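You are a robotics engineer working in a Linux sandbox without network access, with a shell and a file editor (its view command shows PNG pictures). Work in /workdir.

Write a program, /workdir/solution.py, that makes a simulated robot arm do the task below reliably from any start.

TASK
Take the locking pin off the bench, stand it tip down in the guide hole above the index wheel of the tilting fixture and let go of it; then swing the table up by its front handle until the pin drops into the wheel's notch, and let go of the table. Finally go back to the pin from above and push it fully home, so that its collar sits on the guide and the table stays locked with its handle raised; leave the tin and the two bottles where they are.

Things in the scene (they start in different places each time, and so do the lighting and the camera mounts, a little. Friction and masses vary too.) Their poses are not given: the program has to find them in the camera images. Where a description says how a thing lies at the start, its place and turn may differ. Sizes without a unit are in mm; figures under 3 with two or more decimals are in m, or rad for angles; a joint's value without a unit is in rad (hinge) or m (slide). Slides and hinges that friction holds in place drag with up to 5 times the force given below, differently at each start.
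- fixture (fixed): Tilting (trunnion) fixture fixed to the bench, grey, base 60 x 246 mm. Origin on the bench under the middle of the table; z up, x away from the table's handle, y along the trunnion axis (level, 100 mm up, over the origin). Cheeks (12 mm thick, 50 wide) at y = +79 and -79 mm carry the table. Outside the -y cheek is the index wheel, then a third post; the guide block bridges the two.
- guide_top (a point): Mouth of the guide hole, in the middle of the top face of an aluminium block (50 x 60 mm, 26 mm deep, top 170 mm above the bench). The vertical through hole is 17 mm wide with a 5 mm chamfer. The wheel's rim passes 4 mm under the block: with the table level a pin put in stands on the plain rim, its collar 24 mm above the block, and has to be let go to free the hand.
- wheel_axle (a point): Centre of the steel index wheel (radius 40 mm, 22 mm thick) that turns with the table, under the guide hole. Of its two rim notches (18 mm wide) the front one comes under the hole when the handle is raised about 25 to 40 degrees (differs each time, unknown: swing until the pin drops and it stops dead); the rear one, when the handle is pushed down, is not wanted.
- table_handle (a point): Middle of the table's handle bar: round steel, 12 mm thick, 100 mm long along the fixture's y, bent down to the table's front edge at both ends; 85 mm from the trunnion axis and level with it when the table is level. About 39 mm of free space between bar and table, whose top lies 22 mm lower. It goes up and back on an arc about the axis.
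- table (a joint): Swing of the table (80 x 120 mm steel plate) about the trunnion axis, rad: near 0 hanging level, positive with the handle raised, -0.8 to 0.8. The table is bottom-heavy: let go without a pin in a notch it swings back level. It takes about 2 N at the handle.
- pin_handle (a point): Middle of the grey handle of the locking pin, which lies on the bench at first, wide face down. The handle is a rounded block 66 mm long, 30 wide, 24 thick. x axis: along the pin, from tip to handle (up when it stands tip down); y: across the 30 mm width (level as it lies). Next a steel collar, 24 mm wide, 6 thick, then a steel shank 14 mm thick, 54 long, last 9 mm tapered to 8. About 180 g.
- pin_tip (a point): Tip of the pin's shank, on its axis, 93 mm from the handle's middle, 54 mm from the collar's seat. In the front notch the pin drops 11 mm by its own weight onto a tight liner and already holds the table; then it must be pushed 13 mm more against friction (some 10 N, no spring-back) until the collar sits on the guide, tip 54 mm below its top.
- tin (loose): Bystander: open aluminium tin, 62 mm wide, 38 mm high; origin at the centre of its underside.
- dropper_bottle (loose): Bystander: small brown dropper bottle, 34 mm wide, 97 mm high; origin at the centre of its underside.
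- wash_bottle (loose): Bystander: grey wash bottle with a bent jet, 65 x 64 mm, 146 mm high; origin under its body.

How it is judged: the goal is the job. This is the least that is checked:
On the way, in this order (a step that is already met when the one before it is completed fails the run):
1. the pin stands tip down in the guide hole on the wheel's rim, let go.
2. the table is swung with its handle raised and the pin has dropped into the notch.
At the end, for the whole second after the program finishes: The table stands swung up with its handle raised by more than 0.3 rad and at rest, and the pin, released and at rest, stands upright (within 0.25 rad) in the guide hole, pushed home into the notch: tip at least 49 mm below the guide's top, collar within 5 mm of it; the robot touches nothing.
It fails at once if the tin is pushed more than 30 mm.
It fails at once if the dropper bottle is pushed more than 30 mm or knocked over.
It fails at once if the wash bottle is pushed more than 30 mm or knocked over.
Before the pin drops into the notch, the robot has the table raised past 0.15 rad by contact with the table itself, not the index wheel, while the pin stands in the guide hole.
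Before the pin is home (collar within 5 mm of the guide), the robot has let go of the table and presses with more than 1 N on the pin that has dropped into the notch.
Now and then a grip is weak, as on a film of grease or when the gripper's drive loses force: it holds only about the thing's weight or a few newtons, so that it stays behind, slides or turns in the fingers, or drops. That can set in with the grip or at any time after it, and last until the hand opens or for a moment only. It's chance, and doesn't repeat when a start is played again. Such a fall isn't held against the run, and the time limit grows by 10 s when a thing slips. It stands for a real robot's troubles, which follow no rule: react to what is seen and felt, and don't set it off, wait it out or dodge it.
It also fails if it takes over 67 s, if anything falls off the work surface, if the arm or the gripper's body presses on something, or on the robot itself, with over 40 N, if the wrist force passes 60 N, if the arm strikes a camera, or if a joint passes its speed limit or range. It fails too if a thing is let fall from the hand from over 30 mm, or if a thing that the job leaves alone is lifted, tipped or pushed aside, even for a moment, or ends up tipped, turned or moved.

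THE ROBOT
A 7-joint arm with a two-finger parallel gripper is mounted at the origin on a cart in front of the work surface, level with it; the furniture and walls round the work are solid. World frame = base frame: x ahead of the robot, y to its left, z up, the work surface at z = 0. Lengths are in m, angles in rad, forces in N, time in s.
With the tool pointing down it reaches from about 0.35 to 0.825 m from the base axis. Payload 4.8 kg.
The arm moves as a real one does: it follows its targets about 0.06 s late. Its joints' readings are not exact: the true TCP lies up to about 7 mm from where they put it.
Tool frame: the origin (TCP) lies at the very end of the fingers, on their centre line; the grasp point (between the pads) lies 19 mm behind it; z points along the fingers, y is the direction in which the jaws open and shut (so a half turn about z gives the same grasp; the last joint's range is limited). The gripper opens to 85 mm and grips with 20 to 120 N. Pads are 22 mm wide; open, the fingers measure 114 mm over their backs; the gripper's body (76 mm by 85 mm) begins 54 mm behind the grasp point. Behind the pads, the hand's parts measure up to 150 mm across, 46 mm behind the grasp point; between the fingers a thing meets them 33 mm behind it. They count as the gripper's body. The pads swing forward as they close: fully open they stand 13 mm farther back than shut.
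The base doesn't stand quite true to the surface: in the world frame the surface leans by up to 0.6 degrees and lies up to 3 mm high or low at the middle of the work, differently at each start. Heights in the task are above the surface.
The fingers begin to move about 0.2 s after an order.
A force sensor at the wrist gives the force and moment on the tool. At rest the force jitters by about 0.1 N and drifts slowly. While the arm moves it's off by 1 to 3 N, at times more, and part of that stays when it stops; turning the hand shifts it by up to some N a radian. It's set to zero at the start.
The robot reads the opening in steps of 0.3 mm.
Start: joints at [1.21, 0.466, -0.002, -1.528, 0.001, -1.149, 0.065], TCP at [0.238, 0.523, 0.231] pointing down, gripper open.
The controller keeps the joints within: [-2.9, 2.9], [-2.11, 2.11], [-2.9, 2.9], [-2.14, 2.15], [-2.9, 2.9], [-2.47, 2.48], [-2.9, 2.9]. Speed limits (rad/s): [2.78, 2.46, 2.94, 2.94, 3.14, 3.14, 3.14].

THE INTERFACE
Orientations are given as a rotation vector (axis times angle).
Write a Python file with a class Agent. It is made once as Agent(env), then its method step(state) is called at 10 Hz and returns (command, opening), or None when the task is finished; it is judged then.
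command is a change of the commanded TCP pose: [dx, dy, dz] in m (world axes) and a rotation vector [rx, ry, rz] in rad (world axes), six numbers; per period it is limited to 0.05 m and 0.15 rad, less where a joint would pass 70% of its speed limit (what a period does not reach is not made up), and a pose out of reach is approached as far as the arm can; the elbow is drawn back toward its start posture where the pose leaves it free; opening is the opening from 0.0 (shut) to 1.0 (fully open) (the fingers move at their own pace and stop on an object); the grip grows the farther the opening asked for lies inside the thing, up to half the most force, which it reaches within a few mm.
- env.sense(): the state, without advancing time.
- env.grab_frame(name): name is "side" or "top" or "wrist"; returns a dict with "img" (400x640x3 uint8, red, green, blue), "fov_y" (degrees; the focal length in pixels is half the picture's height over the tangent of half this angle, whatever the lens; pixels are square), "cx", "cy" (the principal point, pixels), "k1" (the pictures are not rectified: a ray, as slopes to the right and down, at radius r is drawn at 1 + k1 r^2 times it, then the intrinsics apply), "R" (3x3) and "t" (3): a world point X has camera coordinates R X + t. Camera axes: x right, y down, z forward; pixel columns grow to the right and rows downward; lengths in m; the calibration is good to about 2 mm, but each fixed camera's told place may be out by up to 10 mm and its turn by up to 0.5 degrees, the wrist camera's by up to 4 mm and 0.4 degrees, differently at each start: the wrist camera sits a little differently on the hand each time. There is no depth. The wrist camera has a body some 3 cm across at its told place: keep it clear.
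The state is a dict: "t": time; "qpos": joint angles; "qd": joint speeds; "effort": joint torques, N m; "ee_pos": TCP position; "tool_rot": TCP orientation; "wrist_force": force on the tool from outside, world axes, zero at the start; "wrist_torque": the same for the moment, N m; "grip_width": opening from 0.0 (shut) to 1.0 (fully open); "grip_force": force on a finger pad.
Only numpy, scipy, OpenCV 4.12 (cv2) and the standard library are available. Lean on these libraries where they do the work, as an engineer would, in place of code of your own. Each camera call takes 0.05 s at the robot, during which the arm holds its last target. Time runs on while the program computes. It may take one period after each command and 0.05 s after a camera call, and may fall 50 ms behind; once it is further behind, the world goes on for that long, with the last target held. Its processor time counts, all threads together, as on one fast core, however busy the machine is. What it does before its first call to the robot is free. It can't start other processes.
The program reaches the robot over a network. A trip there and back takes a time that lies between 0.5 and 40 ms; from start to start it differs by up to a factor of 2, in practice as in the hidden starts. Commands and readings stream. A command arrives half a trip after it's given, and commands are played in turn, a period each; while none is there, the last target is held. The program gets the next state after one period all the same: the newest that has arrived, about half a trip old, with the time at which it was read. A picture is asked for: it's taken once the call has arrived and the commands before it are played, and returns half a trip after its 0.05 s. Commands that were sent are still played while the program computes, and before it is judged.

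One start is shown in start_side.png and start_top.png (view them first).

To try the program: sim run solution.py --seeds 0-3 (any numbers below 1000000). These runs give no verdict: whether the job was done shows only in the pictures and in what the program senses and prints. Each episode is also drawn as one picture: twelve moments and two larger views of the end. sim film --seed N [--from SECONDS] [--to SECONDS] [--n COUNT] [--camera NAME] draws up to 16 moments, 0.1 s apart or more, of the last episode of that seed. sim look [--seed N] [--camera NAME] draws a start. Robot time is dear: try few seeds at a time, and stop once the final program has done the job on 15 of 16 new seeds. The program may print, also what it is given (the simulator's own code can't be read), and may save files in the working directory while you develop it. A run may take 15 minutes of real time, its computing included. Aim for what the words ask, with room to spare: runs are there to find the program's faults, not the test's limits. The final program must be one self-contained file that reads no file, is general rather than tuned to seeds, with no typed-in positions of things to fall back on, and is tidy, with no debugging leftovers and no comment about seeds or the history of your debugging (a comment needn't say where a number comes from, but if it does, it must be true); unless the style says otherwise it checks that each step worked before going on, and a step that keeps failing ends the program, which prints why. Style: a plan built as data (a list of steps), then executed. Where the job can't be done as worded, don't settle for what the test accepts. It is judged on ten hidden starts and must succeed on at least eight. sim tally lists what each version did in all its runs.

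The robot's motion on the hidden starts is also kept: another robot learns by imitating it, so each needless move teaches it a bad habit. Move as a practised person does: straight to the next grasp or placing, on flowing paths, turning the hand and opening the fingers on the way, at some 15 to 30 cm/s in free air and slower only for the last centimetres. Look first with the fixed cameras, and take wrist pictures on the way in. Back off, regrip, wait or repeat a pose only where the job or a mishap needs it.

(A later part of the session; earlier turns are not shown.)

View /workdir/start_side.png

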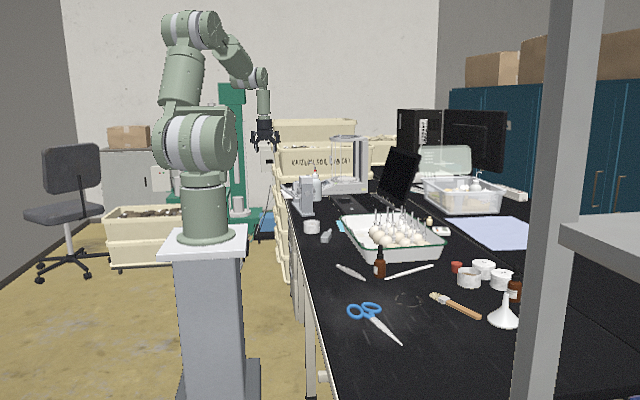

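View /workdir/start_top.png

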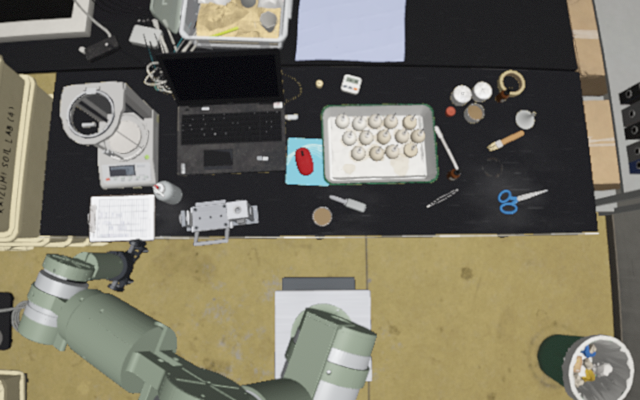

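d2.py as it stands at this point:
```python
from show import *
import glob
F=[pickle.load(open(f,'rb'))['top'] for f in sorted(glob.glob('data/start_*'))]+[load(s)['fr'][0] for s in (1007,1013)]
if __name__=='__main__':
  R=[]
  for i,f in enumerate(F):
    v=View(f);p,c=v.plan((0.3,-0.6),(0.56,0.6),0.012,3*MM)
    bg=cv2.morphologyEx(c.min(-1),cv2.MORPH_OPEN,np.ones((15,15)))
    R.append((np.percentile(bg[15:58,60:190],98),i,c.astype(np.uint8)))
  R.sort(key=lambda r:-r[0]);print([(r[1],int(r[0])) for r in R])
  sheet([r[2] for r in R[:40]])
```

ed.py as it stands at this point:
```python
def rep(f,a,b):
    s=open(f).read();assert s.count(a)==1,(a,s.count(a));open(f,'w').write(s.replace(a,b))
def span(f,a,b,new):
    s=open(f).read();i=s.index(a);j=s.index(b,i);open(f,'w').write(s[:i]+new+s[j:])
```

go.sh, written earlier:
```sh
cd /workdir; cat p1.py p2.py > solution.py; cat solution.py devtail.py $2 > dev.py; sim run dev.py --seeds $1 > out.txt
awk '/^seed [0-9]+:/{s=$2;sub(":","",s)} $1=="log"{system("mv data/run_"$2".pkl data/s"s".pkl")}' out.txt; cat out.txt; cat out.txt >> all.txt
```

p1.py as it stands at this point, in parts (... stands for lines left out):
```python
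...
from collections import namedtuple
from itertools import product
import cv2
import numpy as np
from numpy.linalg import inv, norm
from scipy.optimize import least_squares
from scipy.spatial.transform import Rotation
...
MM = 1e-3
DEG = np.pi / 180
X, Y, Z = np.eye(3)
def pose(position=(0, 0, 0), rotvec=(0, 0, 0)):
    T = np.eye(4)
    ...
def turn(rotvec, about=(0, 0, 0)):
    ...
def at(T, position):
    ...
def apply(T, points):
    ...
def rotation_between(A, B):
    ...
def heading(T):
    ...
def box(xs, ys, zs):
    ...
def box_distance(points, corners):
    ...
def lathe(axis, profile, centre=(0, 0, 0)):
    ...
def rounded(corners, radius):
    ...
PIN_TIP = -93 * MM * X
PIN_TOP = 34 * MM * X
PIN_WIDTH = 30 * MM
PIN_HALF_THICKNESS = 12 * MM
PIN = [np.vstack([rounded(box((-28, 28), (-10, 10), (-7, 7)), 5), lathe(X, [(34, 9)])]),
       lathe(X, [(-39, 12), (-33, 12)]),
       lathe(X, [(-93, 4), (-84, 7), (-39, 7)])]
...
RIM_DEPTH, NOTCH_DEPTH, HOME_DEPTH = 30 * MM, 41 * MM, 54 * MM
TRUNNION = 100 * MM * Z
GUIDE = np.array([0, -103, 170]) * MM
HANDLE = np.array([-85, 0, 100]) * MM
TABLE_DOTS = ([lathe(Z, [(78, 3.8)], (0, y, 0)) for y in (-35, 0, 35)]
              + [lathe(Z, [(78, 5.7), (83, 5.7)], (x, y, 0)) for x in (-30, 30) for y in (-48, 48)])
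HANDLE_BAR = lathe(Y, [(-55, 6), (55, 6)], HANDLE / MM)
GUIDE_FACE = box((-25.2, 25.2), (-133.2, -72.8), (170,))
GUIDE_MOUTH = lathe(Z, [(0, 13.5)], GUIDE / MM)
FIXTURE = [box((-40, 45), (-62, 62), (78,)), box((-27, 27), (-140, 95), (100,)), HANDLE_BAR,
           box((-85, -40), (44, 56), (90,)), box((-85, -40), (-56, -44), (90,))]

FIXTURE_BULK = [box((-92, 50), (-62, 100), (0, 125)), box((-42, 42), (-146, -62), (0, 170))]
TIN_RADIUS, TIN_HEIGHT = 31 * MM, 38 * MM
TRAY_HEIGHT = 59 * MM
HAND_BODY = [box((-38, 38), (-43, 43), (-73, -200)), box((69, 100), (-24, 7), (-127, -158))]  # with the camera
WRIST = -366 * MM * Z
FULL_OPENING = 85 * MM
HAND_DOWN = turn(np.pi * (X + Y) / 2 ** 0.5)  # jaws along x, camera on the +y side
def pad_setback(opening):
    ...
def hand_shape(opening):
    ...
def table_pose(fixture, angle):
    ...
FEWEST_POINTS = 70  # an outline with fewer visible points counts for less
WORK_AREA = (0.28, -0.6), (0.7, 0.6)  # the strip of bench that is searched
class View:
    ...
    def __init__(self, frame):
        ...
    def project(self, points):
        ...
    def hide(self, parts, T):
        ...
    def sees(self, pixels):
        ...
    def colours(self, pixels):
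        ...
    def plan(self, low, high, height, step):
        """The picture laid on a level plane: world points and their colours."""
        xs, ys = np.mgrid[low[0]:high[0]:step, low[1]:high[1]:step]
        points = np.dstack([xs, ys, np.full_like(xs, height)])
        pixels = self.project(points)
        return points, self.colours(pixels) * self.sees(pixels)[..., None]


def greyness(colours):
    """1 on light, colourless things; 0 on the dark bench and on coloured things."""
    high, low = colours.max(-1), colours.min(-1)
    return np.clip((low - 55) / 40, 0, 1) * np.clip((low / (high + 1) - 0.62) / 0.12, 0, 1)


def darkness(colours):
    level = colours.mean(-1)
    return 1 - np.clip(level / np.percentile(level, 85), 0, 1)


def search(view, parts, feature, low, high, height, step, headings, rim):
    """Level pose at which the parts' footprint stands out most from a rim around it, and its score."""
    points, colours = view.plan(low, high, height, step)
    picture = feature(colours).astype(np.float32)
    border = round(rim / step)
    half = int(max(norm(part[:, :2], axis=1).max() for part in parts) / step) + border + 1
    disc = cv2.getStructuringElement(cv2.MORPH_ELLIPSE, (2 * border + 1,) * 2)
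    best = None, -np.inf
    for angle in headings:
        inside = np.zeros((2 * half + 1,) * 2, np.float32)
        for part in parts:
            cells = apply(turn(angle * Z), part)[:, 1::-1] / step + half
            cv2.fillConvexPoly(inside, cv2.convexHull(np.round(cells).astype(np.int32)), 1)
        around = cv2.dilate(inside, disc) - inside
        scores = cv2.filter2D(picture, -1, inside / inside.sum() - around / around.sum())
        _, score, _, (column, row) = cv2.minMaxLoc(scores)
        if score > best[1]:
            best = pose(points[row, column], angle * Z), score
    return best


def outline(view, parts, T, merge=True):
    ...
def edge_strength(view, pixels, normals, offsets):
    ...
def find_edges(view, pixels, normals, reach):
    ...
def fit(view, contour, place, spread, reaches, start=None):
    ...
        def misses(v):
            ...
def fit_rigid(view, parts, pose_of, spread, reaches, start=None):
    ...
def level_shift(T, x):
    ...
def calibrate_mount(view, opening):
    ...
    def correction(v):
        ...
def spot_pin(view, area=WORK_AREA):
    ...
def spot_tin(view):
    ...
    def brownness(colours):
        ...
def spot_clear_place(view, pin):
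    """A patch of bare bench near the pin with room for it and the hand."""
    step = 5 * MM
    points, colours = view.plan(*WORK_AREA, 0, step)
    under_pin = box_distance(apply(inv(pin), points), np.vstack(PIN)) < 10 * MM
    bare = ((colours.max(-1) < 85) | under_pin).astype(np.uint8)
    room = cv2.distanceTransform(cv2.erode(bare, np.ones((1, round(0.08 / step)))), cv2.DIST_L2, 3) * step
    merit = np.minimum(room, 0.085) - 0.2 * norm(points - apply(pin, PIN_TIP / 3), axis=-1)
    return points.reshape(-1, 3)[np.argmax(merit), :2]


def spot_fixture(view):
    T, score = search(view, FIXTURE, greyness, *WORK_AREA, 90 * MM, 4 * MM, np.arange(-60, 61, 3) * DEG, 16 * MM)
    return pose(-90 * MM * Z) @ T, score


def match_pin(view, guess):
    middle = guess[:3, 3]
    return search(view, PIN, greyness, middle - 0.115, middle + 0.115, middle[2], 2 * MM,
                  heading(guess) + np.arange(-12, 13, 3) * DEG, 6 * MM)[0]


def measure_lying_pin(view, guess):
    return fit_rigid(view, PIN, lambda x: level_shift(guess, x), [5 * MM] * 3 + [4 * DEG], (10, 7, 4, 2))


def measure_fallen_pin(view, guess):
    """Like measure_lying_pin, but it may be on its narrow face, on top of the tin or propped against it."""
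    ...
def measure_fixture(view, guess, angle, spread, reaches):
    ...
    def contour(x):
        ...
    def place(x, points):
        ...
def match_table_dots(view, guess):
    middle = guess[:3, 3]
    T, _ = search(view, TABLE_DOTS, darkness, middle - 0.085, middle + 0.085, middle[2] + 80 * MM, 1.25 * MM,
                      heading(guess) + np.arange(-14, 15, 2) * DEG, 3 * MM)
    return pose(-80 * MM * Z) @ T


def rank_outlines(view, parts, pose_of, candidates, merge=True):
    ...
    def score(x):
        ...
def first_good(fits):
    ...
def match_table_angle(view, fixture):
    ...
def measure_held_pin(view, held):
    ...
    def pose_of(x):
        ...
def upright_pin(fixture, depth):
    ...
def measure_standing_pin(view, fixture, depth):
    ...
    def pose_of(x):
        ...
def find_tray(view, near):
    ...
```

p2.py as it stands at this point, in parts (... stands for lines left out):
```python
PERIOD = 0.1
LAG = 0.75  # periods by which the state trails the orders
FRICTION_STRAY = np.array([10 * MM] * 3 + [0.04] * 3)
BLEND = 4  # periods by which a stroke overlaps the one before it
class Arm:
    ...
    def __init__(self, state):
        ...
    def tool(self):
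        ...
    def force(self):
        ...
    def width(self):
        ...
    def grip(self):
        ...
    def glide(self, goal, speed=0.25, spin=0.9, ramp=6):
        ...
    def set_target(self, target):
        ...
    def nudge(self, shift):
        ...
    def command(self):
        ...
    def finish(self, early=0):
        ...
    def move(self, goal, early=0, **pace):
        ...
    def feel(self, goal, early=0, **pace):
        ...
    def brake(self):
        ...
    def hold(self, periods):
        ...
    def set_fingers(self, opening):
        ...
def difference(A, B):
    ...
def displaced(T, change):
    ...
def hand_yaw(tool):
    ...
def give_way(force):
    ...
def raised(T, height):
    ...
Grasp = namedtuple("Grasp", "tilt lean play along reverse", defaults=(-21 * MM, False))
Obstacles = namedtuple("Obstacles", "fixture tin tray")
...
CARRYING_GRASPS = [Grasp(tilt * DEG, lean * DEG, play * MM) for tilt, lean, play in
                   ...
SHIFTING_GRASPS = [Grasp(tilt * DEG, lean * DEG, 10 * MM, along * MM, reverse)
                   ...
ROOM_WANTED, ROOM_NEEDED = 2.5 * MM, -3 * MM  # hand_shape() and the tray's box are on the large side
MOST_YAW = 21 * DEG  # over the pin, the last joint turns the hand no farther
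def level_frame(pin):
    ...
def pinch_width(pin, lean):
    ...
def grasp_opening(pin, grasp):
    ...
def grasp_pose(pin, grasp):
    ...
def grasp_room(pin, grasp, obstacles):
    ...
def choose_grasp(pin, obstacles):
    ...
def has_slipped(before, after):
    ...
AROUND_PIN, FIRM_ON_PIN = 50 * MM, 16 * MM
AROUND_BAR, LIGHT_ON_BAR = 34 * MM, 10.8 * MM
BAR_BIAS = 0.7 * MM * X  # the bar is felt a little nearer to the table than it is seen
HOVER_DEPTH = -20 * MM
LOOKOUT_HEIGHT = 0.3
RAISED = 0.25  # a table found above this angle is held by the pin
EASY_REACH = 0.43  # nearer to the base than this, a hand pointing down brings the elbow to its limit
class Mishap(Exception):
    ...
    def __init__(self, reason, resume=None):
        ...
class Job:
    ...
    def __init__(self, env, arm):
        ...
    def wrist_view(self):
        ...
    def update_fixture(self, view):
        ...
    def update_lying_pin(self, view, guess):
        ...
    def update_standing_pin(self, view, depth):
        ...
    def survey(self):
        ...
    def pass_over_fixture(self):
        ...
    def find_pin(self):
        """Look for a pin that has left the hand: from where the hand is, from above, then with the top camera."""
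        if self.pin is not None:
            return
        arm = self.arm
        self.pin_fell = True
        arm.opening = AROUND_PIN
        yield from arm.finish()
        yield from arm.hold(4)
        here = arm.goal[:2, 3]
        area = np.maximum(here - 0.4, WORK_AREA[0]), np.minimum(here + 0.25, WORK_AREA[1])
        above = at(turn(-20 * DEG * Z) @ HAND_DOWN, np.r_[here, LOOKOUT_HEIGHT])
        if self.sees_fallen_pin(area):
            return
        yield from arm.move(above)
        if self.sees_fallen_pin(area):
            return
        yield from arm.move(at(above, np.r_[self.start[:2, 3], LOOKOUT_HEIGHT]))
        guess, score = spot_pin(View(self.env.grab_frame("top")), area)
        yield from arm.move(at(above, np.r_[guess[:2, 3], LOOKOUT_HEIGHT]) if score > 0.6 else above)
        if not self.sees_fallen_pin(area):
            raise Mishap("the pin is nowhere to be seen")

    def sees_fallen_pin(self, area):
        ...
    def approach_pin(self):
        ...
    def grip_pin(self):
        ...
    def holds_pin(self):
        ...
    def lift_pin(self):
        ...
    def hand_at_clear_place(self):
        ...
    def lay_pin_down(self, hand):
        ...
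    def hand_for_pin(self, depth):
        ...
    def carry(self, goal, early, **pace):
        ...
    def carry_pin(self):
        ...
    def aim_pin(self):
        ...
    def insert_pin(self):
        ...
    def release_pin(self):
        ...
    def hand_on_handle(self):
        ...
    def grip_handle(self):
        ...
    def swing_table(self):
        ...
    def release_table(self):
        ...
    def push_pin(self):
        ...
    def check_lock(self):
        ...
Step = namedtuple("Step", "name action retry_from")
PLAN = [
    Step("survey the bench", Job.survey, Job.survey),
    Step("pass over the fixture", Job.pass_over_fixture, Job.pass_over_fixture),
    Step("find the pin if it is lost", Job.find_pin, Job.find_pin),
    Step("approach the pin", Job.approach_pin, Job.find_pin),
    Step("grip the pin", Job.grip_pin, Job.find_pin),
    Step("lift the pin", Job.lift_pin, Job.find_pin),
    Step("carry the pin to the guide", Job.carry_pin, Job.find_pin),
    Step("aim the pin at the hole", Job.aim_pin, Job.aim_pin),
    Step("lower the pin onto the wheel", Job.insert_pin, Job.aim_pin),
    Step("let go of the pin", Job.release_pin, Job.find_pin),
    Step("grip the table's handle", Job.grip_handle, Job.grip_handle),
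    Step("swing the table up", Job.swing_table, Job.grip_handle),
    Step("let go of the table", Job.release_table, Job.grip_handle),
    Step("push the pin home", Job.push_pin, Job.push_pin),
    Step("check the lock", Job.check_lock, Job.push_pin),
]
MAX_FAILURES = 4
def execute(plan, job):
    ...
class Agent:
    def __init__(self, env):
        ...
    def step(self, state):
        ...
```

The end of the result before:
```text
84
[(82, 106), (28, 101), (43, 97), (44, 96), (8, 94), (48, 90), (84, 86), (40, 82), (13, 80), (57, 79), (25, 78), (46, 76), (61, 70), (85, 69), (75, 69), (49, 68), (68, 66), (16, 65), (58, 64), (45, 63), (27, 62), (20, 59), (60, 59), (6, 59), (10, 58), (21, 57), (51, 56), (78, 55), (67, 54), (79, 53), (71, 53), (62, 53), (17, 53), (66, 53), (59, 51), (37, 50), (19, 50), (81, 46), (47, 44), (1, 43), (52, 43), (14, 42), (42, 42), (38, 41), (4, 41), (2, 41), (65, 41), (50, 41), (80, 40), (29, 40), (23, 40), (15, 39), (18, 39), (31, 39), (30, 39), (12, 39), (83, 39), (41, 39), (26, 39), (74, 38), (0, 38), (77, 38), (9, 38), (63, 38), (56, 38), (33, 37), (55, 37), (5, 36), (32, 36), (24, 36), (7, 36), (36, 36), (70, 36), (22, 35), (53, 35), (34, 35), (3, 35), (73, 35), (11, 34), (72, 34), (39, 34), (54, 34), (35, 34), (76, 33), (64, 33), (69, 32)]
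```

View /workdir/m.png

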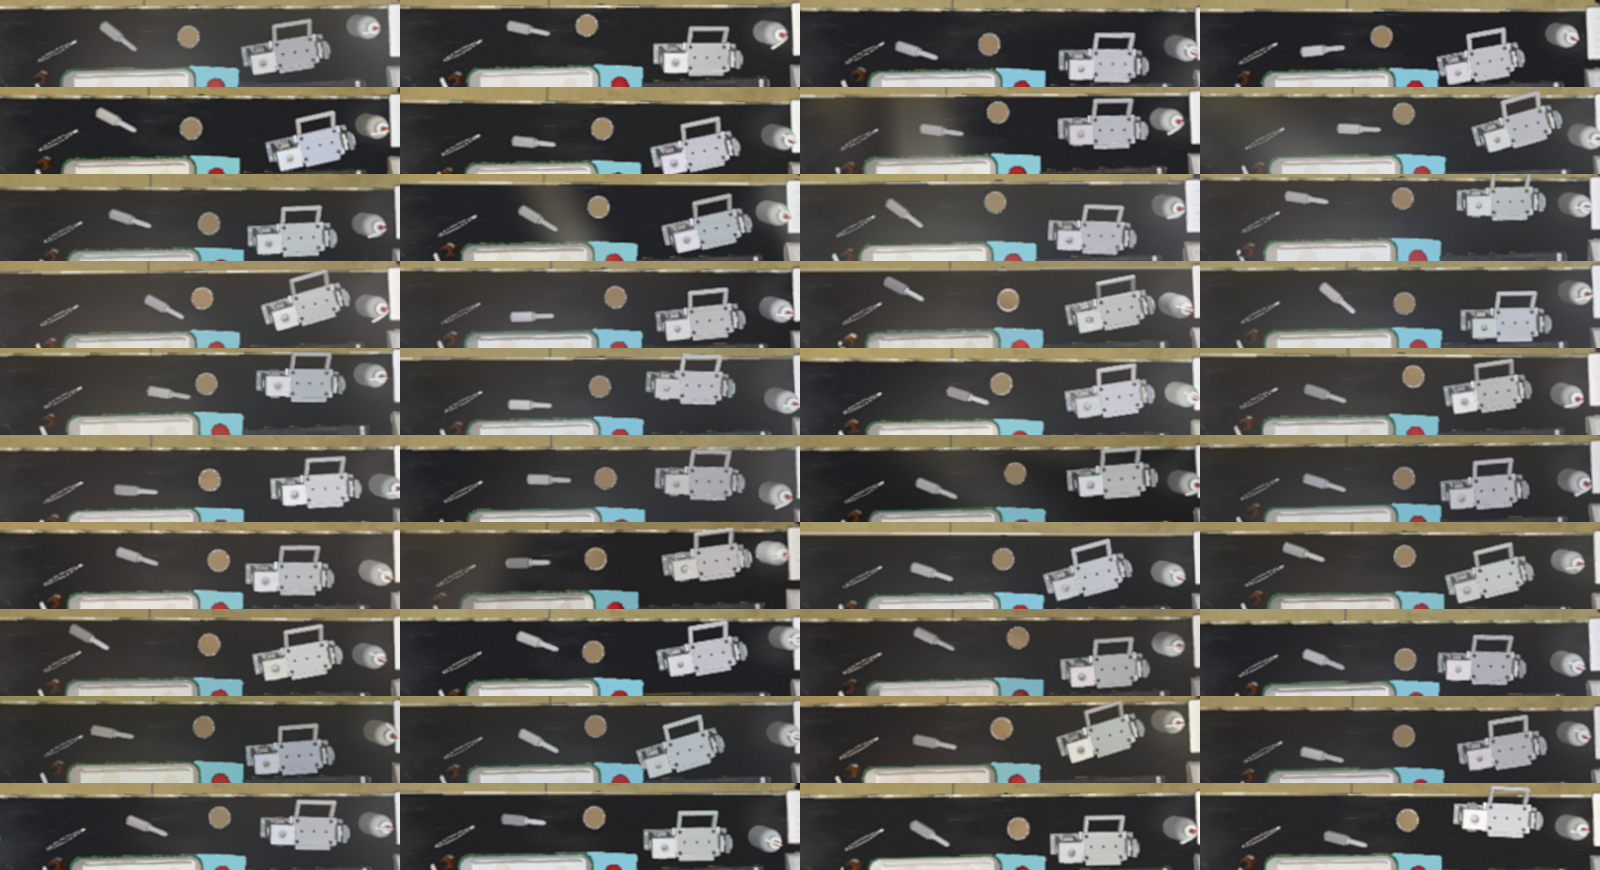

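```bash
cd /workdir && cat > d3.py <<'E'
from d2 import *
import time
def mk(span,a,b):
    def f(colours):
        high, low = colours.max(-1), colours.min(-1)
        rise=cv2.morphologyEx(low,cv2.MORPH_TOPHAT,np.ones((span,span)))
        return np.clip((rise-a)/b,0,1)*np.clip((low/(high+1)-0.62)/0.12,0,1)
    return f
def two(v,parts,feat,h,step,hs,rim,rad):
    T,s=search(v,parts,feat,*WORK_AREA,h,step,hs,rim)
    p,_=v.plan(*WORK_AREA,h,step);c=apply(T,np.vstack(parts).mean(0))
    m=box_distance(apply(inv(T),p)*(1,1,0),np.vstack(parts)*(1,1,0))>rad
    T2,s2=search(v,parts,lambda c:feat(c)*m,*WORK_AREA,h,step,hs,rim)
    return [*T[:2,3],heading(T)/DEG,s,s2,*T2[:2,3]]
np.set_printoptions(precision=2,suppress=True,linewidth=200)
if __name__=='__main__':
  for n,ft in (('old',greyness),('15/15/25',mk(15,15,25)),('15/12/20',mk(15,12,20)),('21/15/25',mk(21,15,25))):
    R=np.array([two(View(f),PIN,ft,0.012,3*MM,np.arange(0,360,6)*DEG,9*MM,0.01)+[i] for i,f in enumerate(F)])
    print(n,R.min(0),R.max(0));print(R[np.argsort(R[:,3]-R[:,4])[:6]])
  for n,ft in (('old',greyness),('45',mk(45,15,25)),('45b',mk(45,25,35))):
    R=np.array([two(View(f),FIXTURE,ft,0.09,4*MM,np.arange(-60,61,3)*DEG,16*MM,0.01)+[i] for i,f in enumerate(F)])
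    print(n,R.min(0),R.max(0));print(R[np.argsort(R[:,3]-R[:,4])[:6]])
  print([i for i,f in enumerate(F) if spot_tin(View(f)) is None])
E
time python3 d3.py
```

```text
old [   0.32   -0.38 -132.      0.57    0.51    0.31   -0.49    0.  ] [ 0.47  0.6  90.    0.92  0.71  0.65  0.6  85.  ]
[[   0.32    0.6    90.      0.58    0.57    0.57   -0.48   84.  ]
 [   0.42   -0.13 -120.      0.57    0.53    0.48   -0.45   61.  ]
 [   0.39    0.35   90.      0.59    0.53    0.47   -0.24   85.  ]
 [   0.47   -0.24  -90.      0.64    0.57    0.63   -0.44   16.  ]
 [   0.39   -0.21 -126.      0.63    0.56    0.4     0.38   49.  ]
 [   0.43   -0.12  -96.      0.66    0.58    0.56   -0.46   68.  ]]
15/15/25 [   0.37   -0.38 -132.      0.7     0.58    0.32   -0.49    0.  ] [  0.47  -0.07 -78.     0.9    0.8    0.69   0.6   85.  ]
[[   0.42   -0.19  -96.      0.78    0.77    0.54    0.6    69.  ]
 [   0.43   -0.27  -96.      0.78    0.77    0.52    0.6    77.  ]
 [   0.41   -0.29 -102.      0.8     0.78    0.54    0.6    74.  ]
 [   0.45   -0.08 -120.      0.83    0.8     0.55    0.6     9.  ]
 [   0.42   -0.29 -120.      0.8     0.75    0.54    0.6    41.  ]
 [   0.4    -0.25  -96.      0.85    0.79    0.54    0.6     5.  ]]
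15/12/20 [   0.37   -0.38 -132.      0.66    0.59    0.32   -0.49    0.  ] [  0.55   0.6  180.     0.88   0.8    0.69   0.6   85.  ]
[[   0.54    0.6   180.      0.77    0.77    0.41   -0.29   74.  ]
 [   0.52    0.6   180.      0.76    0.74    0.43   -0.26   77.  ]
 [   0.55    0.6   180.      0.81    0.8     0.45   -0.08    9.  ]
 [   0.42   -0.25 -132.      0.66    0.63    0.63   -0.46   80.  ]
 [   0.42   -0.19  -96.      0.76    0.73    0.54    0.6    69.  ]
 [   0.4    -0.25  -96.      0.82    0.76    0.54    0.6     5.  ]]
21/15/25 [   0.37   -0.38 -132.      0.7     0.57    0.32   -0.49    0.  ] [  0.47  -0.07 -78.     0.89   0.72   0.69   0.6   85.  ]
[[   0.42   -0.25 -132.      0.7     0.63    0.63   -0.46   80.  ]
 [   0.4    -0.22 -108.      0.79    0.71    0.54    0.6    24.  ]
 [   0.39   -0.28 -132.      0.73    0.62    0.68   -0.42   83.  ]
 [   0.46   -0.19 -102.      0.79    0.68    0.54    0.6    36.  ]
 [   0.44   -0.23 -120.      0.79    0.66    0.6     0.6    47.  ]
 [   0.4    -0.28 -120.      0.75    0.62    0.62   -0.46   22.  ]]
old [ 0.38  0.22 -6.    0.51  0.28  0.35 -0.28  0.  ] [ 0.49  0.36 15.    0.75  0.5   0.58  0.6  85.  ]
[[ 0.38  0.31  0.    0.51  0.42  0.4   0.59 46.  ]
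 [ 0.43  0.32  6.    0.61  0.44  0.53 -0.1  39.  ]
 [ 0.44  0.33  3.    0.57  0.4   0.54 -0.24 58.  ]
 [ 0.42  0.35 15.    0.66  0.48  0.4   0.6  74.  ]
 [ 0.48  0.31  0.    0.68  0.5   0.4   0.6   7.  ]
 [ 0.39  0.36  0.    0.63  0.44  0.42  0.6  42.  ]]
45 [ 0.38  0.22 -6.    0.52  0.4   0.36 -0.28  0.  ] [ 0.48  0.36 15.    0.73  0.49  0.6   0.6  85.  ]
[[ 0.38  0.31  0.    0.52  0.48  0.4   0.59 46.  ]
 [ 0.48  0.35 -3.    0.59  0.47  0.53 -0.24 65.  ]
 [ 0.48  0.31  0.    0.62  0.48  0.4   0.6   7.  ]
 [ 0.47  0.32  0.    0.62  0.47  0.58  0.22 15.  ]
 [ 0.4   0.35  6.    0.62  0.47  0.59  0.22 26.  ]
 [ 0.42  0.35 15.    0.62  0.47  0.4   0.59 74.  ]]
45b [ 0.38  0.22 -6.    0.56  0.41  0.36 -0.28  0.  ] [ 0.49  0.36 15.    0.74  0.5   0.58  0.6  85.  ]
[[ 0.38  0.31  0.    0.56  0.48  0.4   0.59 46.  ]
 [ 0.48  0.34 -6.    0.66  0.5   0.53 -0.24 65.  ]
 [ 0.48  0.31  0.    0.67  0.5   0.4   0.6   7.  ]
 [ 0.42  0.35 15.    0.65  0.48  0.4   0.59 74.  ]
 [ 0.4   0.32 -6.    0.66  0.49  0.52 -0.24 12.  ]
 [ 0.43  0.29  0.    0.65  0.46  0.41  0.59 73.  ]]
[]

real	3m18.293s
user	3m18.585s
sys	0m0.156s
```

```bash
cd /workdir && nproc && sed -i 's|inside / inside.sum() - around / around.sum())|inside / inside.sum() - around / around.sum(),\n                              borderType=cv2.BORDER_CONSTANT)|' p1.py && cat > d4.py <<'E'
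from d3 import *
from multiprocessing import Pool
def mk2(span,floor,near):
    def f(colours):
        high, low = colours.max(-1), colours.min(-1)
        rise=cv2.morphologyEx(low,cv2.MORPH_TOPHAT,np.ones((span,span)))
        share=rise/np.maximum(cv2.dilate(rise,np.ones((near,near))),floor)
        return np.clip((share-0.35)/0.3,0,1)*np.clip((low/(high+1)-0.62)/0.12,0,1)
    return f
def a(x):
    i,p=x;return two(View(F[i]),PIN,mk2(*p),0.012,3*MM,np.arange(0,360,6)*DEG,9*MM,0.01)+[i]
def b(x):
    i,p=x;return two(View(F[i]),FIXTURE,mk2(*p) if p else greyness,0.09,4*MM,np.arange(-60,61,3)*DEG,16*MM,0.01)+[i]
with Pool() as P:
  for fn,p in ((a,(21,50,5)),(a,(21,60,3)),(a,(45,60,5)),(b,None),(b,(45,60,5)),(b,(45,90,5))):
    R=np.array(P.map(fn,[(i,p) for i in range(len(F))]))
    print(p,R.min(0),R.max(0));print(R[np.argsort(R[:,3]-R[:,4])[:4]])
E
time python3 d4.py
```

```text
4
(21, 50, 5) [   0.37   -0.38 -132.      0.79    0.52    0.34   -0.35    0.  ] [  0.47  -0.07 -78.     0.89   0.73   0.68   0.59  85.  ]
[[   0.38   -0.35 -102.      0.83    0.73    0.53    0.58   38.  ]
 [   0.42   -0.13 -120.      0.8     0.7     0.54    0.59   61.  ]
 [   0.4    -0.32 -120.      0.85    0.73    0.54    0.58   30.  ]
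 [   0.42   -0.21 -120.      0.83    0.7     0.54    0.58   57.  ]]
(21, 60, 3) [   0.37   -0.38 -132.      0.81    0.54    0.34   -0.33    0.  ] [  0.47  -0.07 -78.     0.91   0.74   0.66   0.59  85.  ]
[[   0.38   -0.35 -102.      0.82    0.73    0.53    0.58   38.  ]
 [   0.42   -0.13 -120.      0.82    0.71    0.54    0.58   61.  ]
 [   0.4    -0.32 -120.      0.85    0.72    0.54    0.58   30.  ]
 [   0.41   -0.13 -102.      0.85    0.71    0.54    0.58   15.  ]]
(45, 60, 5) [   0.37   -0.38 -132.      0.79    0.51    0.32   -0.34    0.  ] [  0.47  -0.07 -78.     0.89   0.68   0.68   0.59  85.  ]
[[   0.38   -0.23 -114.      0.81    0.67    0.54    0.59   71.  ]
 [   0.43   -0.21  -96.      0.81    0.66    0.61    0.58   84.  ]
 [   0.39   -0.28 -120.      0.81    0.65    0.36    0.58    8.  ]
 [   0.42   -0.13 -120.      0.8     0.64    0.36    0.58   61.  ]]
None [ 0.38  0.22 -6.    0.55  0.33  0.34 -0.32  0.  ] [ 0.49  0.36 15.    0.75  0.46  0.58  0.55 85.  ]
[[ 0.43  0.32  6.    0.61  0.44  0.53 -0.1  39.  ]
 [ 0.44  0.33  3.    0.57  0.4   0.54 -0.24 58.  ]
 [ 0.43  0.31 -6.    0.61  0.42  0.55 -0.23 20.  ]
 [ 0.38  0.31  0.    0.6   0.4   0.4   0.53 46.  ]]
(45, 60, 5) [ 0.38  0.22 -6.    0.62  0.39  0.4  -0.28  0.  ] [ 0.49  0.36 24.    0.76  0.5   0.59  0.54 85.  ]
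[[ 0.4   0.32 -6.    0.67  0.49  0.52 -0.24 12.  ]
 [ 0.48  0.35 -3.    0.68  0.49  0.53 -0.24 65.  ]
 [ 0.48  0.36  0.    0.62  0.43  0.54 -0.25 32.  ]
 [ 0.43  0.31 -6.    0.68  0.47  0.53 -0.24 54.  ]]
(45, 90, 5) [ 0.38  0.22 -6.    0.65  0.4   0.41 -0.28  0.  ] [ 0.49  0.38 24.    0.76  0.51  0.57  0.54 85.  ]
[[ 0.4   0.32 -6.    0.67  0.5   0.52 -0.24 12.  ]
 [ 0.48  0.35 -3.    0.69  0.51  0.53 -0.24 65.  ]
 [ 0.38  0.31  0.    0.66  0.47  0.54 -0.12 46.  ]
 [ 0.43  0.29  0.    0.66  0.47  0.55 -0.13 73.  ]]

real	0m42.029s
user	2m29.024s
sys	0m0.285s
```

```bash
cd /workdir && cp p1.py p1_old.py && python3 - <<'E'
from ed import rep, span
span('p1.py','def greyness(colours):','def darkness','''def rise(level):
    """How much lighter each cell of a plan is than the bench around it, which may glare; 0 marks unseen cells."""
    bench = cv2.morphologyEx(np.where(level > 0, level, 255), cv2.MORPH_OPEN, np.ones((45, 45)))
    return level - bench


def greyness(colours):
    """1 on light, colourless things, out to the middle of their blurred edges; 0 on the bench and on colours."""
    high, low = colours.max(-1), colours.min(-1)
    contrast = rise(low)
    share = contrast / np.maximum(cv2.dilate(contrast, np.ones((5, 5))), 60)
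    return np.clip((share - 0.35) / 0.3, 0, 1) * np.clip((low / (high + 1) - 0.62) / 0.12, 0, 1)


''')
E
grep -n -A18 "^def rise" p1.py; cat t1.py | head -20; cat > d5.py <<'E'
from d3 import *
import p1_old as O
I=[]
for i,f in enumerate(F):
    v=View(f);a,sa=O.spot_fixture(v);b,sb=spot_fixture(v)
    d=np.r_[(b-a)[:2,3]/MM,(heading(b)-heading(a))/DEG]
    if abs(d).max()>4.1:
        print(i,d,sa,sb);p,c=v.plan((0.28,0.05),(0.6,0.6),0.09,4*MM)
        I.append(cv2.resize(np.hstack([c,np.dstack([greyness(c)*255]*3),np.dstack([O.greyness(c)*255]*3)]).astype(np.uint8),None,fx=2,fy=2))
sheet(I,2)
for s in range(33):
    L=load(s);E=[e for e in L['fits'] if 'lying' in e[0]]
    if not E: continue
    e=E[0];v=vw(L,e);g=spot_pin(View(L['fr'][0]))[0];t=e[-1][0]
    o=[]
    for m in (O.match_pin(v,g),match_pin(v,g)):o+=[*((m-t)[:2,3]/MM),(heading(m)-heading(t))/DEG]
    for fn in (O.spot_pin,spot_pin):
        m,sc=fn(v);o+=[norm((m-t)[:2,3]/MM),sc]
    print(s,np.array(o),e[-1][1])
E
python3 d5.py
```

View /workdir/m.png

```text
174:def rise(level):
175-    """How much lighter each cell of a plan is than the bench around it, which may glare; 0 marks unseen cells."""
176-    bench = cv2.morphologyEx(np.where(level > 0, level, 255), cv2.MORPH_OPEN, np.ones((45, 45)))
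177-    return level - bench
178-
179-
180-def greyness(colours):
181-    """1 on light, colourless things, out to the middle of their blurred edges; 0 on the bench and on colours."""
182-    high, low = colours.max(-1), colours.min(-1)
183-    contrast = rise(low)
184-    share = contrast / np.maximum(cv2.dilate(contrast, np.ones((5, 5))), 60)
185-    return np.clip((share - 0.35) / 0.3, 0, 1) * np.clip((low / (high + 1) - 0.62) / 0.12, 0, 1)
186-
187-
188-def darkness(colours):
189-    level = colours.mean(-1)
190-    return 1 - np.clip(level / np.percentile(level, 85), 0, 1)
191-
192-
from p1 import *
import pickle,glob,time
from ut import save
def draw(v,items,crop=None,k=2):
    im=cv2.resize(v.image.astype('u1'),None,fx=k,fy=k,interpolation=cv2.INTER_CUBIC)
    for parts,T,m in items:
        p,n=outline(v,parts,T,m)
        for u in v.project(apply(T,p)):cv2.circle(im,tuple(np.round((u+.5)*k-.5).astype(int).tolist()),1,(255,0,0),-1)
    return im
def mount(d):
    v=View(d['wrist']);v.tool=pose(d['st']['ee_pos'],d['st']['tool_rot']);return calibrate_mount(v,.085)+(v.from_world@v.tool,)
if __name__=='__main__':
  D=[pickle.load(open(p,'rb')) for p in sorted(glob.glob('data/start*'))];C=[]
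  for d in D:
    t=time.process_time();c,s,_=mount(d);t1=time.process_time();v=View(d['top']);p,ps=spot_pin(v);f,fs=spot_fixture(v)
    C.append(np.r_[c[:3,3]/MM,rotation_between(np.eye(4),c)/DEG]);print(C[-1].round(1),round(s,2),'|',p[:2,3],round(heading(p)/DEG+90),round(ps,2),'|',f[:2,3],round(heading(f)/DEG),round(fs,2),round(t1-t,3),round(time.process_time()-t1,3))
  print(np.mean(C,0),np.std(C,0),(np.max(C,0)+np.min(C,0))/2)
  ims=[]
  for n,d,fi,pi in(('survey',D[0],[1,2,3,4,5,6,7,11,13,15],[18,19]),('survey2',D[1],[1,2,3],[5,7,8,9,10,11,12,13])):
    l,fr=pickle.load(open(f'data/{n}.pkl','rb'));c,s,M=mount(d);top=View(d['top'])
10 [0. 4. 6.] 0.7045155167579651 0.7248897552490234
16 [4. 4. 6.] 0.6301416754722595 0.6779371500015259
17 [ 0. 12. 12.] 0.7250185608863831 0.7145075798034668
20 [4. 4. 6.] 0.6128391027450562 0.6634507775306702
49 [ 0. 12. 12.] 0.60846346616745 0.6539633870124817
59 [-4. 12. 12.] 0.6775023937225342 0.6816403865814209
63 [4. 8. 9.] 0.7265605330467224 0.7328807711601257
66 [ 0.  8. 12.] 0.7032088041305542 0.7110275030136108
82 [ 0. 12. 12.] 0.6616553664207458 0.7171474099159241
85 [ 0.  8. 12.] 0.7016766667366028 0.7130721211433411
0 [-0.74 -0.66 -1.01  1.26 -0.66  1.99  2.08  0.86  2.08  0.8 ] 0.9440559440559441
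1 [ 1.15 -1.67  1.65  1.15 -1.67  1.65  1.08  0.82  1.08  0.77] 0.7430555555555556
2 [ 0.88 -1.14  1.67  0.88 -1.14  1.67  1.14  0.82  1.14  0.77] 0.9280575539568345
3 [-1.26 -1.03  0.04 -1.26 -1.03  0.04  0.74  0.83  0.74  0.76] 0.9142857142857143
4 [-0.31 -0.23  0.57 -0.31 -0.23  0.57  1.8   0.86  1.8   0.82] 0.9440559440559441
5 [ 0.14  1.2   0.88  0.14 -0.8   0.88  1.16  0.85  1.16  0.81] 0.85
6 [-1.81 -1.17 -0.8  -1.81 -1.17 -0.8   1.19  0.85  1.19  0.81] 0.9305555555555556
7 [-0.49 -1.28 -1.13 -0.49 -1.28 -1.13  2.73  0.83  2.73  0.79] 0.9295774647887324
8 [ 0.58 -1.11  0.6   0.58 -1.11  0.6   3.6   0.82  3.6   0.79] 0.9219858156028369
9 [ 0.92 -0.26  0.87  0.92 -0.26  0.87  0.74  0.85  0.74  0.79] 0.920863309352518
10 [-0.84  0.31 -0.27 -0.84  0.31 -0.27  1.89  0.84  1.89  0.79] 0.9436619718309859
11 [-0.06 -2.    0.07 -0.06 -2.    0.07  2.94  0.84  4.2   0.79] 0.9214285714285714
12 [-0.62 -2.07  0.55  1.38 -2.07  0.55  2.49  0.9   2.49  0.84] 0.9315068493150684
13 [-0.63 -0.77  0.28 -0.63 -0.77  0.28  1.57  0.83  1.57  0.78] 0.9166666666666666
14 [0.76 0.01 0.43 0.76 0.01 0.43 3.   0.81 3.   0.76] 0.9305555555555556
15 [-0.23 -0.7  -0.52 -0.23 -0.7  -0.52  1.8   0.88  1.8   0.81] 0.9
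16 [-0.08 -0.03 -1.57 -0.08 -0.03 -1.57  2.08  0.84  2.08  0.79] 0.965034965034965
17 [-0.1  -1.39  1.08 -0.1  -1.39  1.08  2.19  0.79  2.19  0.76] 0.9230769230769231
18 [-0.4  -0.22  0.42 -0.4  -2.22  0.42  2.52  0.82  2.52  0.78] 0.9310344827586207
19 [ 0.28 -0.91  1.37  0.28 -0.91  1.37  1.13  0.81  1.13  0.76] 0.8881118881118881
20 [-2.31 -1.3  -0.64 -0.31 -1.3  -0.64  2.65  0.85  2.65  0.83] 0.9300699300699301
21 [-1.3  -0.46 -1.06 -1.3  -0.46 -1.06  2.25  0.89  2.25  0.86] 0.9379310344827586
22 [-1.4   0.39 -0.05 -1.4   0.39 -0.05  2.64  0.8   2.64  0.76] 0.9285714285714286
23 [-1.39 -1.66 -0.84 -1.39 -1.66 -0.84  0.52  0.9   2.69  0.86] 0.9448275862068966
24 [-0.09 -1.09  0.45 -0.09 -1.09  0.45  2.2   0.81  2.2   0.77] 0.9166666666666666
25 [ 1.79  0.54  1.12  1.79 -1.46  1.12  1.66  0.85  1.66  0.8 ] 0.9361702127659575
26 [-0.51  0.36  0.09 -0.51  0.36  0.09  1.72  0.81  1.72  0.77] 0.7092198581560284
27 [ 0.12  1.08 -0.57  0.12 -0.92 -0.57  4.93  0.82  1.93  0.77] 0.9290780141843972
28 [ 1.42 -1.88  1.67 -0.58  0.12 -1.33  0.59  0.85  0.59  0.79] 0.916083916083916
29 [-0.5  -0.29  1.03 -0.5  -0.29  1.03  0.87  0.86  0.87  0.84] 0.9041095890410958
30 [ 1.29 -0.74  1.92  1.29 -0.74  1.92  1.29  0.84  1.29  0.77] 0.8936170212765957
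31 [1.17 0.1  1.24 1.17 0.1  1.24 2.04 0.83 2.04 0.75] 0.9225352112676056
32 [ 0.98 -0.32 -0.25  0.98 -0.32 -0.25  0.68  0.87  0.68  0.81] 0.9027777777777778
```

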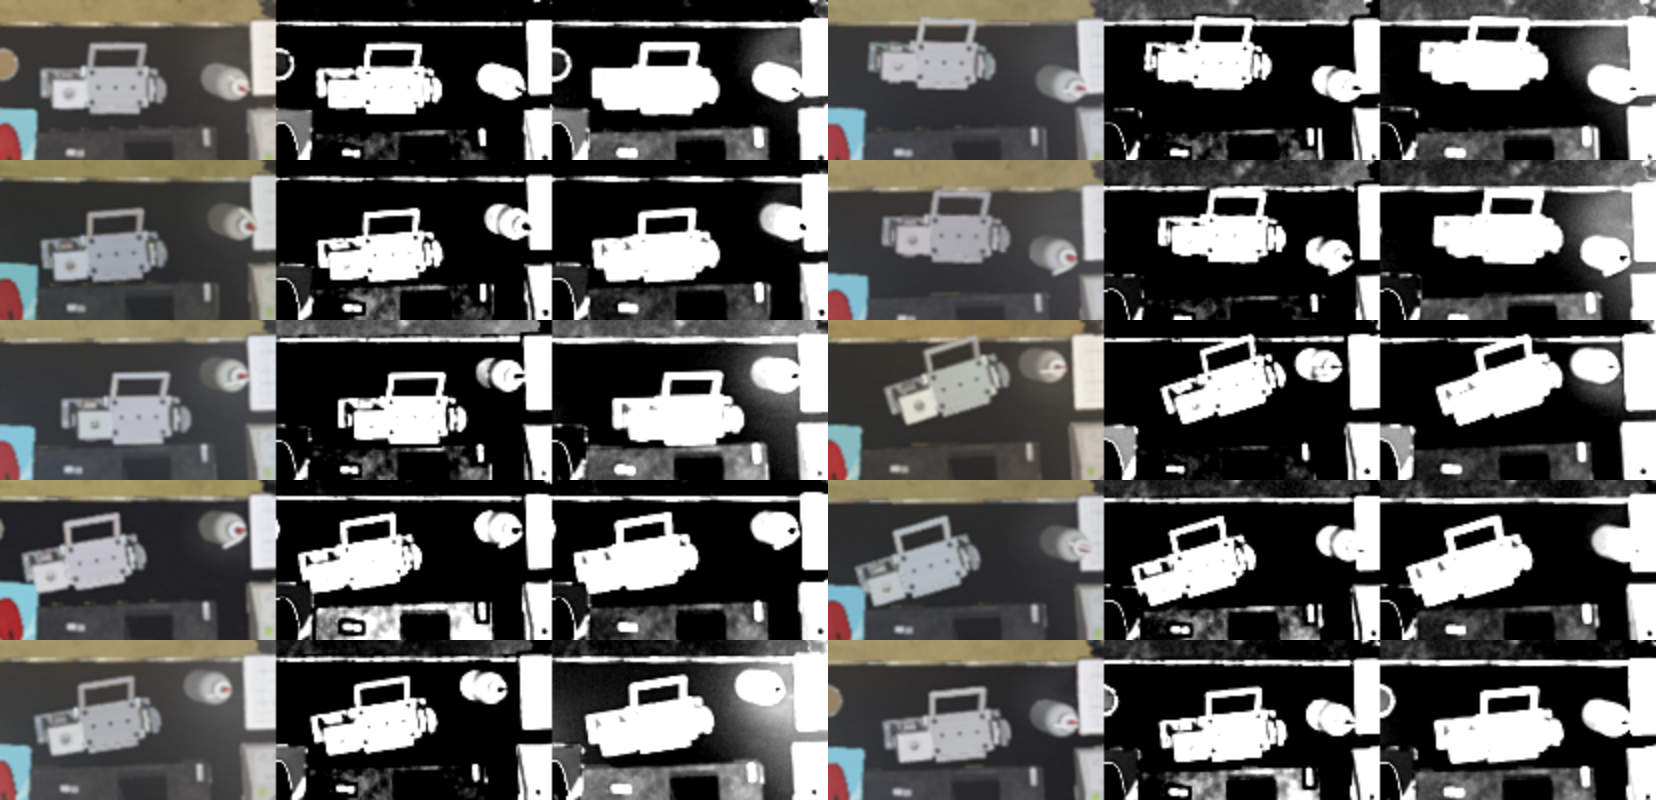

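```bash
cd /workdir && python3 - <<'E'
from ed import rep, span
span('p1.py','def spot_fixture(view):','def match_pin','''def spot_fixture(view):
    """Find it by its footprint, then match it again with each part shifted along the line of sight."""
    height = 90 * MM
    rough, score = search(view, FIXTURE, greyness, *WORK_AREA, height, 4 * MM, np.arange(-60, 61, 5) * DEG, 16 * MM)
    middle, sight = rough[:3, 3], inv(view.from_world @ rough)[:3, 3]
    parts = [part - (part[:, 2:] - height) * sight / sight[2] for part in FIXTURE + [GUIDE_FACE, FIXTURE_BASE]]
    T, _ = search(view, parts, greyness, middle - 0.22, middle + 0.22, height, 4 * MM,
                  heading(rough) + np.arange(-20, 21, 2) * DEG, 12 * MM)
    return pose(-height * Z) @ T, score


''')
rep('p1.py','''GUIDE_MOUTH = ''','''FIXTURE_BASE = box((-30, 30), (-145, 101), (10,))
GUIDE_MOUTH = ''')
rep('p1.py','''    bare = ((colours.max(-1) < 85) | under_pin).astype(np.uint8)''','''    level = colours.max(-1)
    bare = ((level < 120) & (rise(level) < 55) | under_pin).astype(np.uint8)''')
rep('p1.py','''1.25 * MM,
                      heading''','''1.25 * MM,
                  heading''')
E
cat > d6.py <<'E'
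from d3 import *
import p1_old as O
R=[]
for s in [*range(33),1007,1013]:
    L=load(s);t=[e for e in L['fits'] if 'fix' in e[0]][0][-1][0];v=View(L['fr'][0]);o=[]
    for m in (O.spot_fixture(v)[0],spot_fixture(v)[0]):o+=[*((m-t)[:2,3]/MM),(heading(m)-heading(t))/DEG]
    R.append(o)
R=np.array(R);print(R.min(0),R.max(0),R.mean(0),R.std(0),sep='\n')
R=[]
for i,f in enumerate(F):
    v=View(f);a,sa=O.spot_fixture(v);b,sb=spot_fixture(v);p=spot_pin(v)[0]
    R.append(np.r_[(b-a)[:2,3]/MM,(heading(b)-heading(a))/DEG,heading(b)/DEG,sb,spot_clear_place(v,p),O.spot_clear_place(v,p)])
R=np.array(R);print(R.min(0),R.max(0),sep='\n');print(R[np.argsort(-R[:,5])[:6]])
for M in (O,sys.modules['p1']):
    t=time.process_time();M.spot_pin(v);M.spot_fixture(v);print(time.process_time()-t)
E
python3 d6.py
```

```text
[-14.06 -11.39  -7.25 -10.06  -7.39  -0.95]
[16.62 20.67  3.72 16.62 24.67  3.56]
[ 2.31  0.79 -4.22  3.34  6.28  0.76]
[7.09 8.26 2.27 6.61 7.39 1.  ]
[-4.   -8.   -6.   -2.    0.62  0.41 -0.26  0.4  -0.26]
[ 4.   12.    8.   18.    0.75  0.44 -0.09  0.44 -0.09]
[[ 4.    4.    5.   11.    0.7   0.44 -0.19  0.44 -0.19]
 [ 0.    8.    6.    6.    0.71  0.44 -0.19  0.44 -0.19]
 [ 0.    8.    7.    1.    0.71  0.44 -0.2   0.43 -0.2 ]
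 [ 0.    8.    7.   13.    0.71  0.44 -0.15  0.44 -0.15]
 [ 0.    8.    4.    4.    0.7   0.44 -0.19  0.44 -0.19]
 [ 0.    8.    8.   11.    0.71  0.44 -0.23  0.43 -0.23]]
0.3419724769999988
0.35355191800000085
```

```bash
cd /workdir && sed -i 's/middle - 0.085, middle + 0.085/middle - 0.095, middle + 0.095/' p1.py && bash go.sh 1007,1013,158,133 | cut -c1-220
```

```text
seed 1007: ran (27.82 s, 0.57 s of it while the program computed)
  peaks (forces smoothed over 0.04 s; joint_speed as a share of its limit): {'wrist_N': 22.2, 'joint_speed': 0.55}
  printed:
    log 1
      2.2 fixture [423.8 321.5  -5.9] [100.    1.9   0. ] [0.011, 0.944]
      4.4 lying_pin [ 428.5 -198.8    5.7] [-14.5 -99.    0. ] [0.914]
      grasp (array([ 30.,   0.,  20., -21.,   0.]), 'room 10.1') d=66
      5.6 lying_pin [ 428.5 -199.     5.9] [-14.4 -99.    0. ] [0.924]
      7.8 held_pin [-17.4   0.4 -12.8] [-88.4   0.4 -46.8] [0.973]
      10.7 held_pin [-17.    0.5 -13.8] [-88.7   0.9 -46.2] [0.912]
      10.7 fixture [424.4 322.2  -3.7] [100.    1.8   0. ] [0.011, 0.972]
      14.1 standing_pin [419.4 224.8 228.2] [-8.3  7.3 99.4] [0.821]
      15.7 fixture [424.9 320.   -6. ] [100.    1.7   0. ] [-0.006, 0.862]
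      21.4 fixture [424.8 320.1  -6.4] [100.    1.5   0. ] [0.459, 0.837]
      22.7 standing_pin [434.1 221.5 214.6] [12.1  6.  99.1] [0.914]
      22.7 fixture [423.5 322.3  -5.8] [100.    1.7   0. ] [0.48, 0.844]
      26.4 standing_pin [432.3 220.8 202.3] [13.1  3.7 99.1] [0.9]
      26.4 fixture [423.5 322.5  -4.7] [100.    1.7   0. ] [0.496, 0.9]
    done: the pin is home and the table is locked at 0.50 rad
    maxF {'lift the pin': 23, "grip the table's handle": 11, 'swing the table up': 16, 'let go of the table': 9, 'push the pin home': 22}
seed 1013: ran (28.98 s, 0.45 s of it while the program computed)
  peaks (forces smoothed over 0.04 s; joint_speed as a share of its limit): {'wrist_N': 21.84, 'joint_speed': 0.46}
  printed:
    log 2
      2.4 fixture [464.5 308.7  -3.4] [99.4 11.1  0. ] [0.021, 0.878]
      4.7 lying_pin [ 465.6 -232.3    2.6] [   2.5 -100.     0. ] [0.921]
      grasp (array([ 15.,  14.,   9., -21.,   0.]), 'room 0.9') d=34
      5.9 lying_pin [ 465.3 -233.     3.9] [   2.2 -100.     0. ] [0.912]
      8.0 held_pin [-20.   -0.4  -7.6] [-96.1   0.7 -27.8] [0.941]
      11.2 held_pin [-19.6  -0.5  -9.2] [-95.9   0.6 -28.4] [0.908]
      11.2 fixture [464.9 307.6  -2.9] [99.4 11.3  0. ] [0.021, 0.799]
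      14.5 standing_pin [471.3 197.6 229.7] [-7.1 -9.9 99.3] [0.771]
      16.3 fixture [465.4 307.1  -4.2] [99.4 10.6  0. ] [-0.004, 0.882]
      21.4 fixture [465.5 307.1  -4.9] [99.4 10.5  0. ] [0.448, 0.847]
      22.8 standing_pin [484.1 201.7 215.9] [11.5 -4.3 99.2] [0.859]
      22.8 fixture [464.2 309.2  -2.8] [99.4 11.4  0. ] [0.451, 0.931]
      27.5 standing_pin [481.9 201.4 204.8] [11.3 -8.5 99. ] [0.932]
      27.5 fixture [464.1 309.1  -2.7] [99.3 11.5  0. ] [0.435, 0.919]
    done: the pin is home and the table is locked at 0.43 rad
    maxF {'lift the pin': 22, 'swing the table up': 20, 'let go of the table': 13, 'push the pin home': 20}
seed 158: ran (28.06 s, 0.62 s of it while the program computed)
  peaks (forces smoothed over 0.04 s; joint_speed as a share of its limit): {'wrist_N': 23.16, 'joint_speed': 0.49}
  printed:
    log 0
      2.4 fixture [452.5 275.2  -3.6] [98.6 16.7  0. ] [0.025, 0.939]
      4.8 lying_pin [ 397.7 -256.2    7.3] [-61.2 -79.1   0. ] [0.922]
      grasp (array([ 30.,   0.,  20., -21.,   0.]), 'room 53.5') d=91
      6.0 lying_pin [ 397.2 -255.2    8.9] [-61.3 -79.    0. ] [0.929]
      8.2 held_pin [-17.2   0.6 -13. ] [-87.8   0.4 -47.8] [0.982]
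      11.2 held_pin [-17.1   0.5 -13.3] [-88.    0.4 -47.6] [0.991]
      11.2 fixture [452.2 274.5  -2.1] [98.6 16.8  0. ] [0.025, 0.842]
      14.5 standing_pin [458.2 173.6 230.6] [-15.6   0.2  98.8] [0.759]
      16.1 fixture [452.9 274.5  -4. ] [98.7 16.2  0. ] [0.043, 0.828]
      21.5 fixture [453.  274.9  -3. ] [98.7 16.1  0. ] [0.441, 0.821]
      22.7 standing_pin [478.2 177.9 216.5] [12.7  6.8 99. ] [0.893]
      22.7 fixture [452.  276.1  -3.5] [98.6 16.6  0. ] [0.44, 0.932]
      26.6 standing_pin [476.6 176.8 205.1] [13.7  5.1 98.9] [0.929]
      26.6 fixture [451.7 276.3  -3.8] [98.6 16.7  0. ] [0.428, 0.93]
    done: the pin is home and the table is locked at 0.43 rad
    maxF {'lift the pin': 21, 'swing the table up': 21, 'let go of the table': 12, 'push the pin home': 22}
seed 133: ran (27.71 s, 0.38 s of it while the program computed)
  peaks (forces smoothed over 0.04 s; joint_speed as a share of its limit): {'wrist_N': 24.66, 'joint_speed': 0.47}
  printed:
    log 3
      2.1 fixture [427.7 335.6  -4.4] [98.8 15.2  0. ] [0.025, 0.907]
      4.2 lying_pin [ 427.2 -126.7    8. ] [-30.  -95.4   0. ] [0.93]
      grasp (array([ 30.,   0.,  20., -21.,   0.]), 'room 13.0') d=64
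      5.3 lying_pin [ 427.2 -127.1    7.7] [-30.1 -95.4   0. ] [0.93]
      7.6 held_pin [-18.4   0.3 -13.5] [-88.    0.1 -47.6] [1.0]
      10.4 held_pin [-19.5  -0.1 -12.8] [-88.7  -0.4 -46.2] [0.966]
      10.4 fixture [428.5 334.5  -3.3] [98.9 15.   0. ] [0.025, 0.952]
      13.8 standing_pin [437.9 229.2 228.1] [-8.2 -4.5 99.6] [0.817]
      15.2 fixture [428.7 333.4  -5.3] [98.9 14.8  0. ] [0.045, 0.829]
      20.9 fixture [428.5 334.   -5.4] [98.9 14.9  0. ] [0.468, 0.816]
      22.1 standing_pin [450.9 238.5 215. ] [10.9  8.8 99. ] [0.886]
      22.1 fixture [427.  336.3  -4. ] [98.8 15.4  0. ] [0.474, 0.856]
      26.3 standing_pin [449.  238.  204.2] [11.2  7.4 99.1] [0.886]
      26.3 fixture [427.  336.3  -3.8] [98.8 15.4  0. ] [0.474, 0.891]
    done: the pin is home and the table is locked at 0.47 rad
    maxF {'lift the pin': 26, "grip the table's handle": 12, 'swing the table up': 17, 'let go of the table': 11, 'push the pin home': 22}
seed 133 drawn, picture: /workdir/pics/film_177_133.png
seed 158 drawn, picture: /workdir/pics/film_177_158.png
seed 1007 drawn, picture: /workdir/pics/film_177_1007.png
seed 1013 drawn, picture: /workdir/pics/film_177_1013.png
4 run
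```

```bash
cd /workdir && sed -i 's/if score > 0.6 else above/if score > 0.68 else above/' p2.py && cat fault.py && sed "s/FAULTS/[('carry',8,2,32)]/" fault.py > f.py && bash go.sh 2,5,9 f.py | grep -v "^      " | cut -c1-220
```

```text
_F=FAULTS
def _fault(s,st,r):
    step,after,n,w=_F[s.id];name=s.commands.gi_frame.f_locals['step'].name
    if not hasattr(s,'k') and name.startswith(step):s.k=0;print('FAULT',_F[s.id])
    if hasattr(s,'k'):
        s.k+=1
        if r[1]*85>w+3 and s.k>after:s.k=9999
        if after<s.k<=after+n:return r[0],w/85
    return r
seed 2: ran (49.54 s, 1.45 s of it while the program computed)
  peaks (forces smoothed over 0.04 s; joint_speed as a share of its limit): {'wrist_N': 23.51, 'joint_speed': 0.7}
  printed:
    log 0
    FAULT ('carry', 8, 2, 32)
    9.3 s, carry the pin to the guide: the pin dropped
    21.2 s, lift the pin: the pin lay badly and has been moved to a clear place
    done: the pin is home and the table is locked at 0.46 rad
    maxF {'lift the pin': 21, "grip the table's handle": 20, 'swing the table up': 22, 'let go of the table': 10, 'push the pin home': 20}
seed 5: stopped at 0.11 s: the program stopped with an error, or used up its computing time (0.11 s)
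  peaks (forces smoothed over 0.04 s; joint_speed as a share of its limit): {'wrist_N': 0.02, 'joint_speed': 0.0}
  printed:
    Traceback (most recent call last):
    IndexError: list index out of range
    log 1
seed 9: stopped at 0.11 s: the program stopped with an error, or used up its computing time (0.11 s)
  peaks (forces smoothed over 0.04 s; joint_speed as a share of its limit): {'wrist_N': 0.02, 'joint_speed': 0.0}
  printed:
    Traceback (most recent call last):
    IndexError: list index out of range
    log 2
seed 2 drawn, picture: /workdir/pics/film_180_2.png
3 run
```

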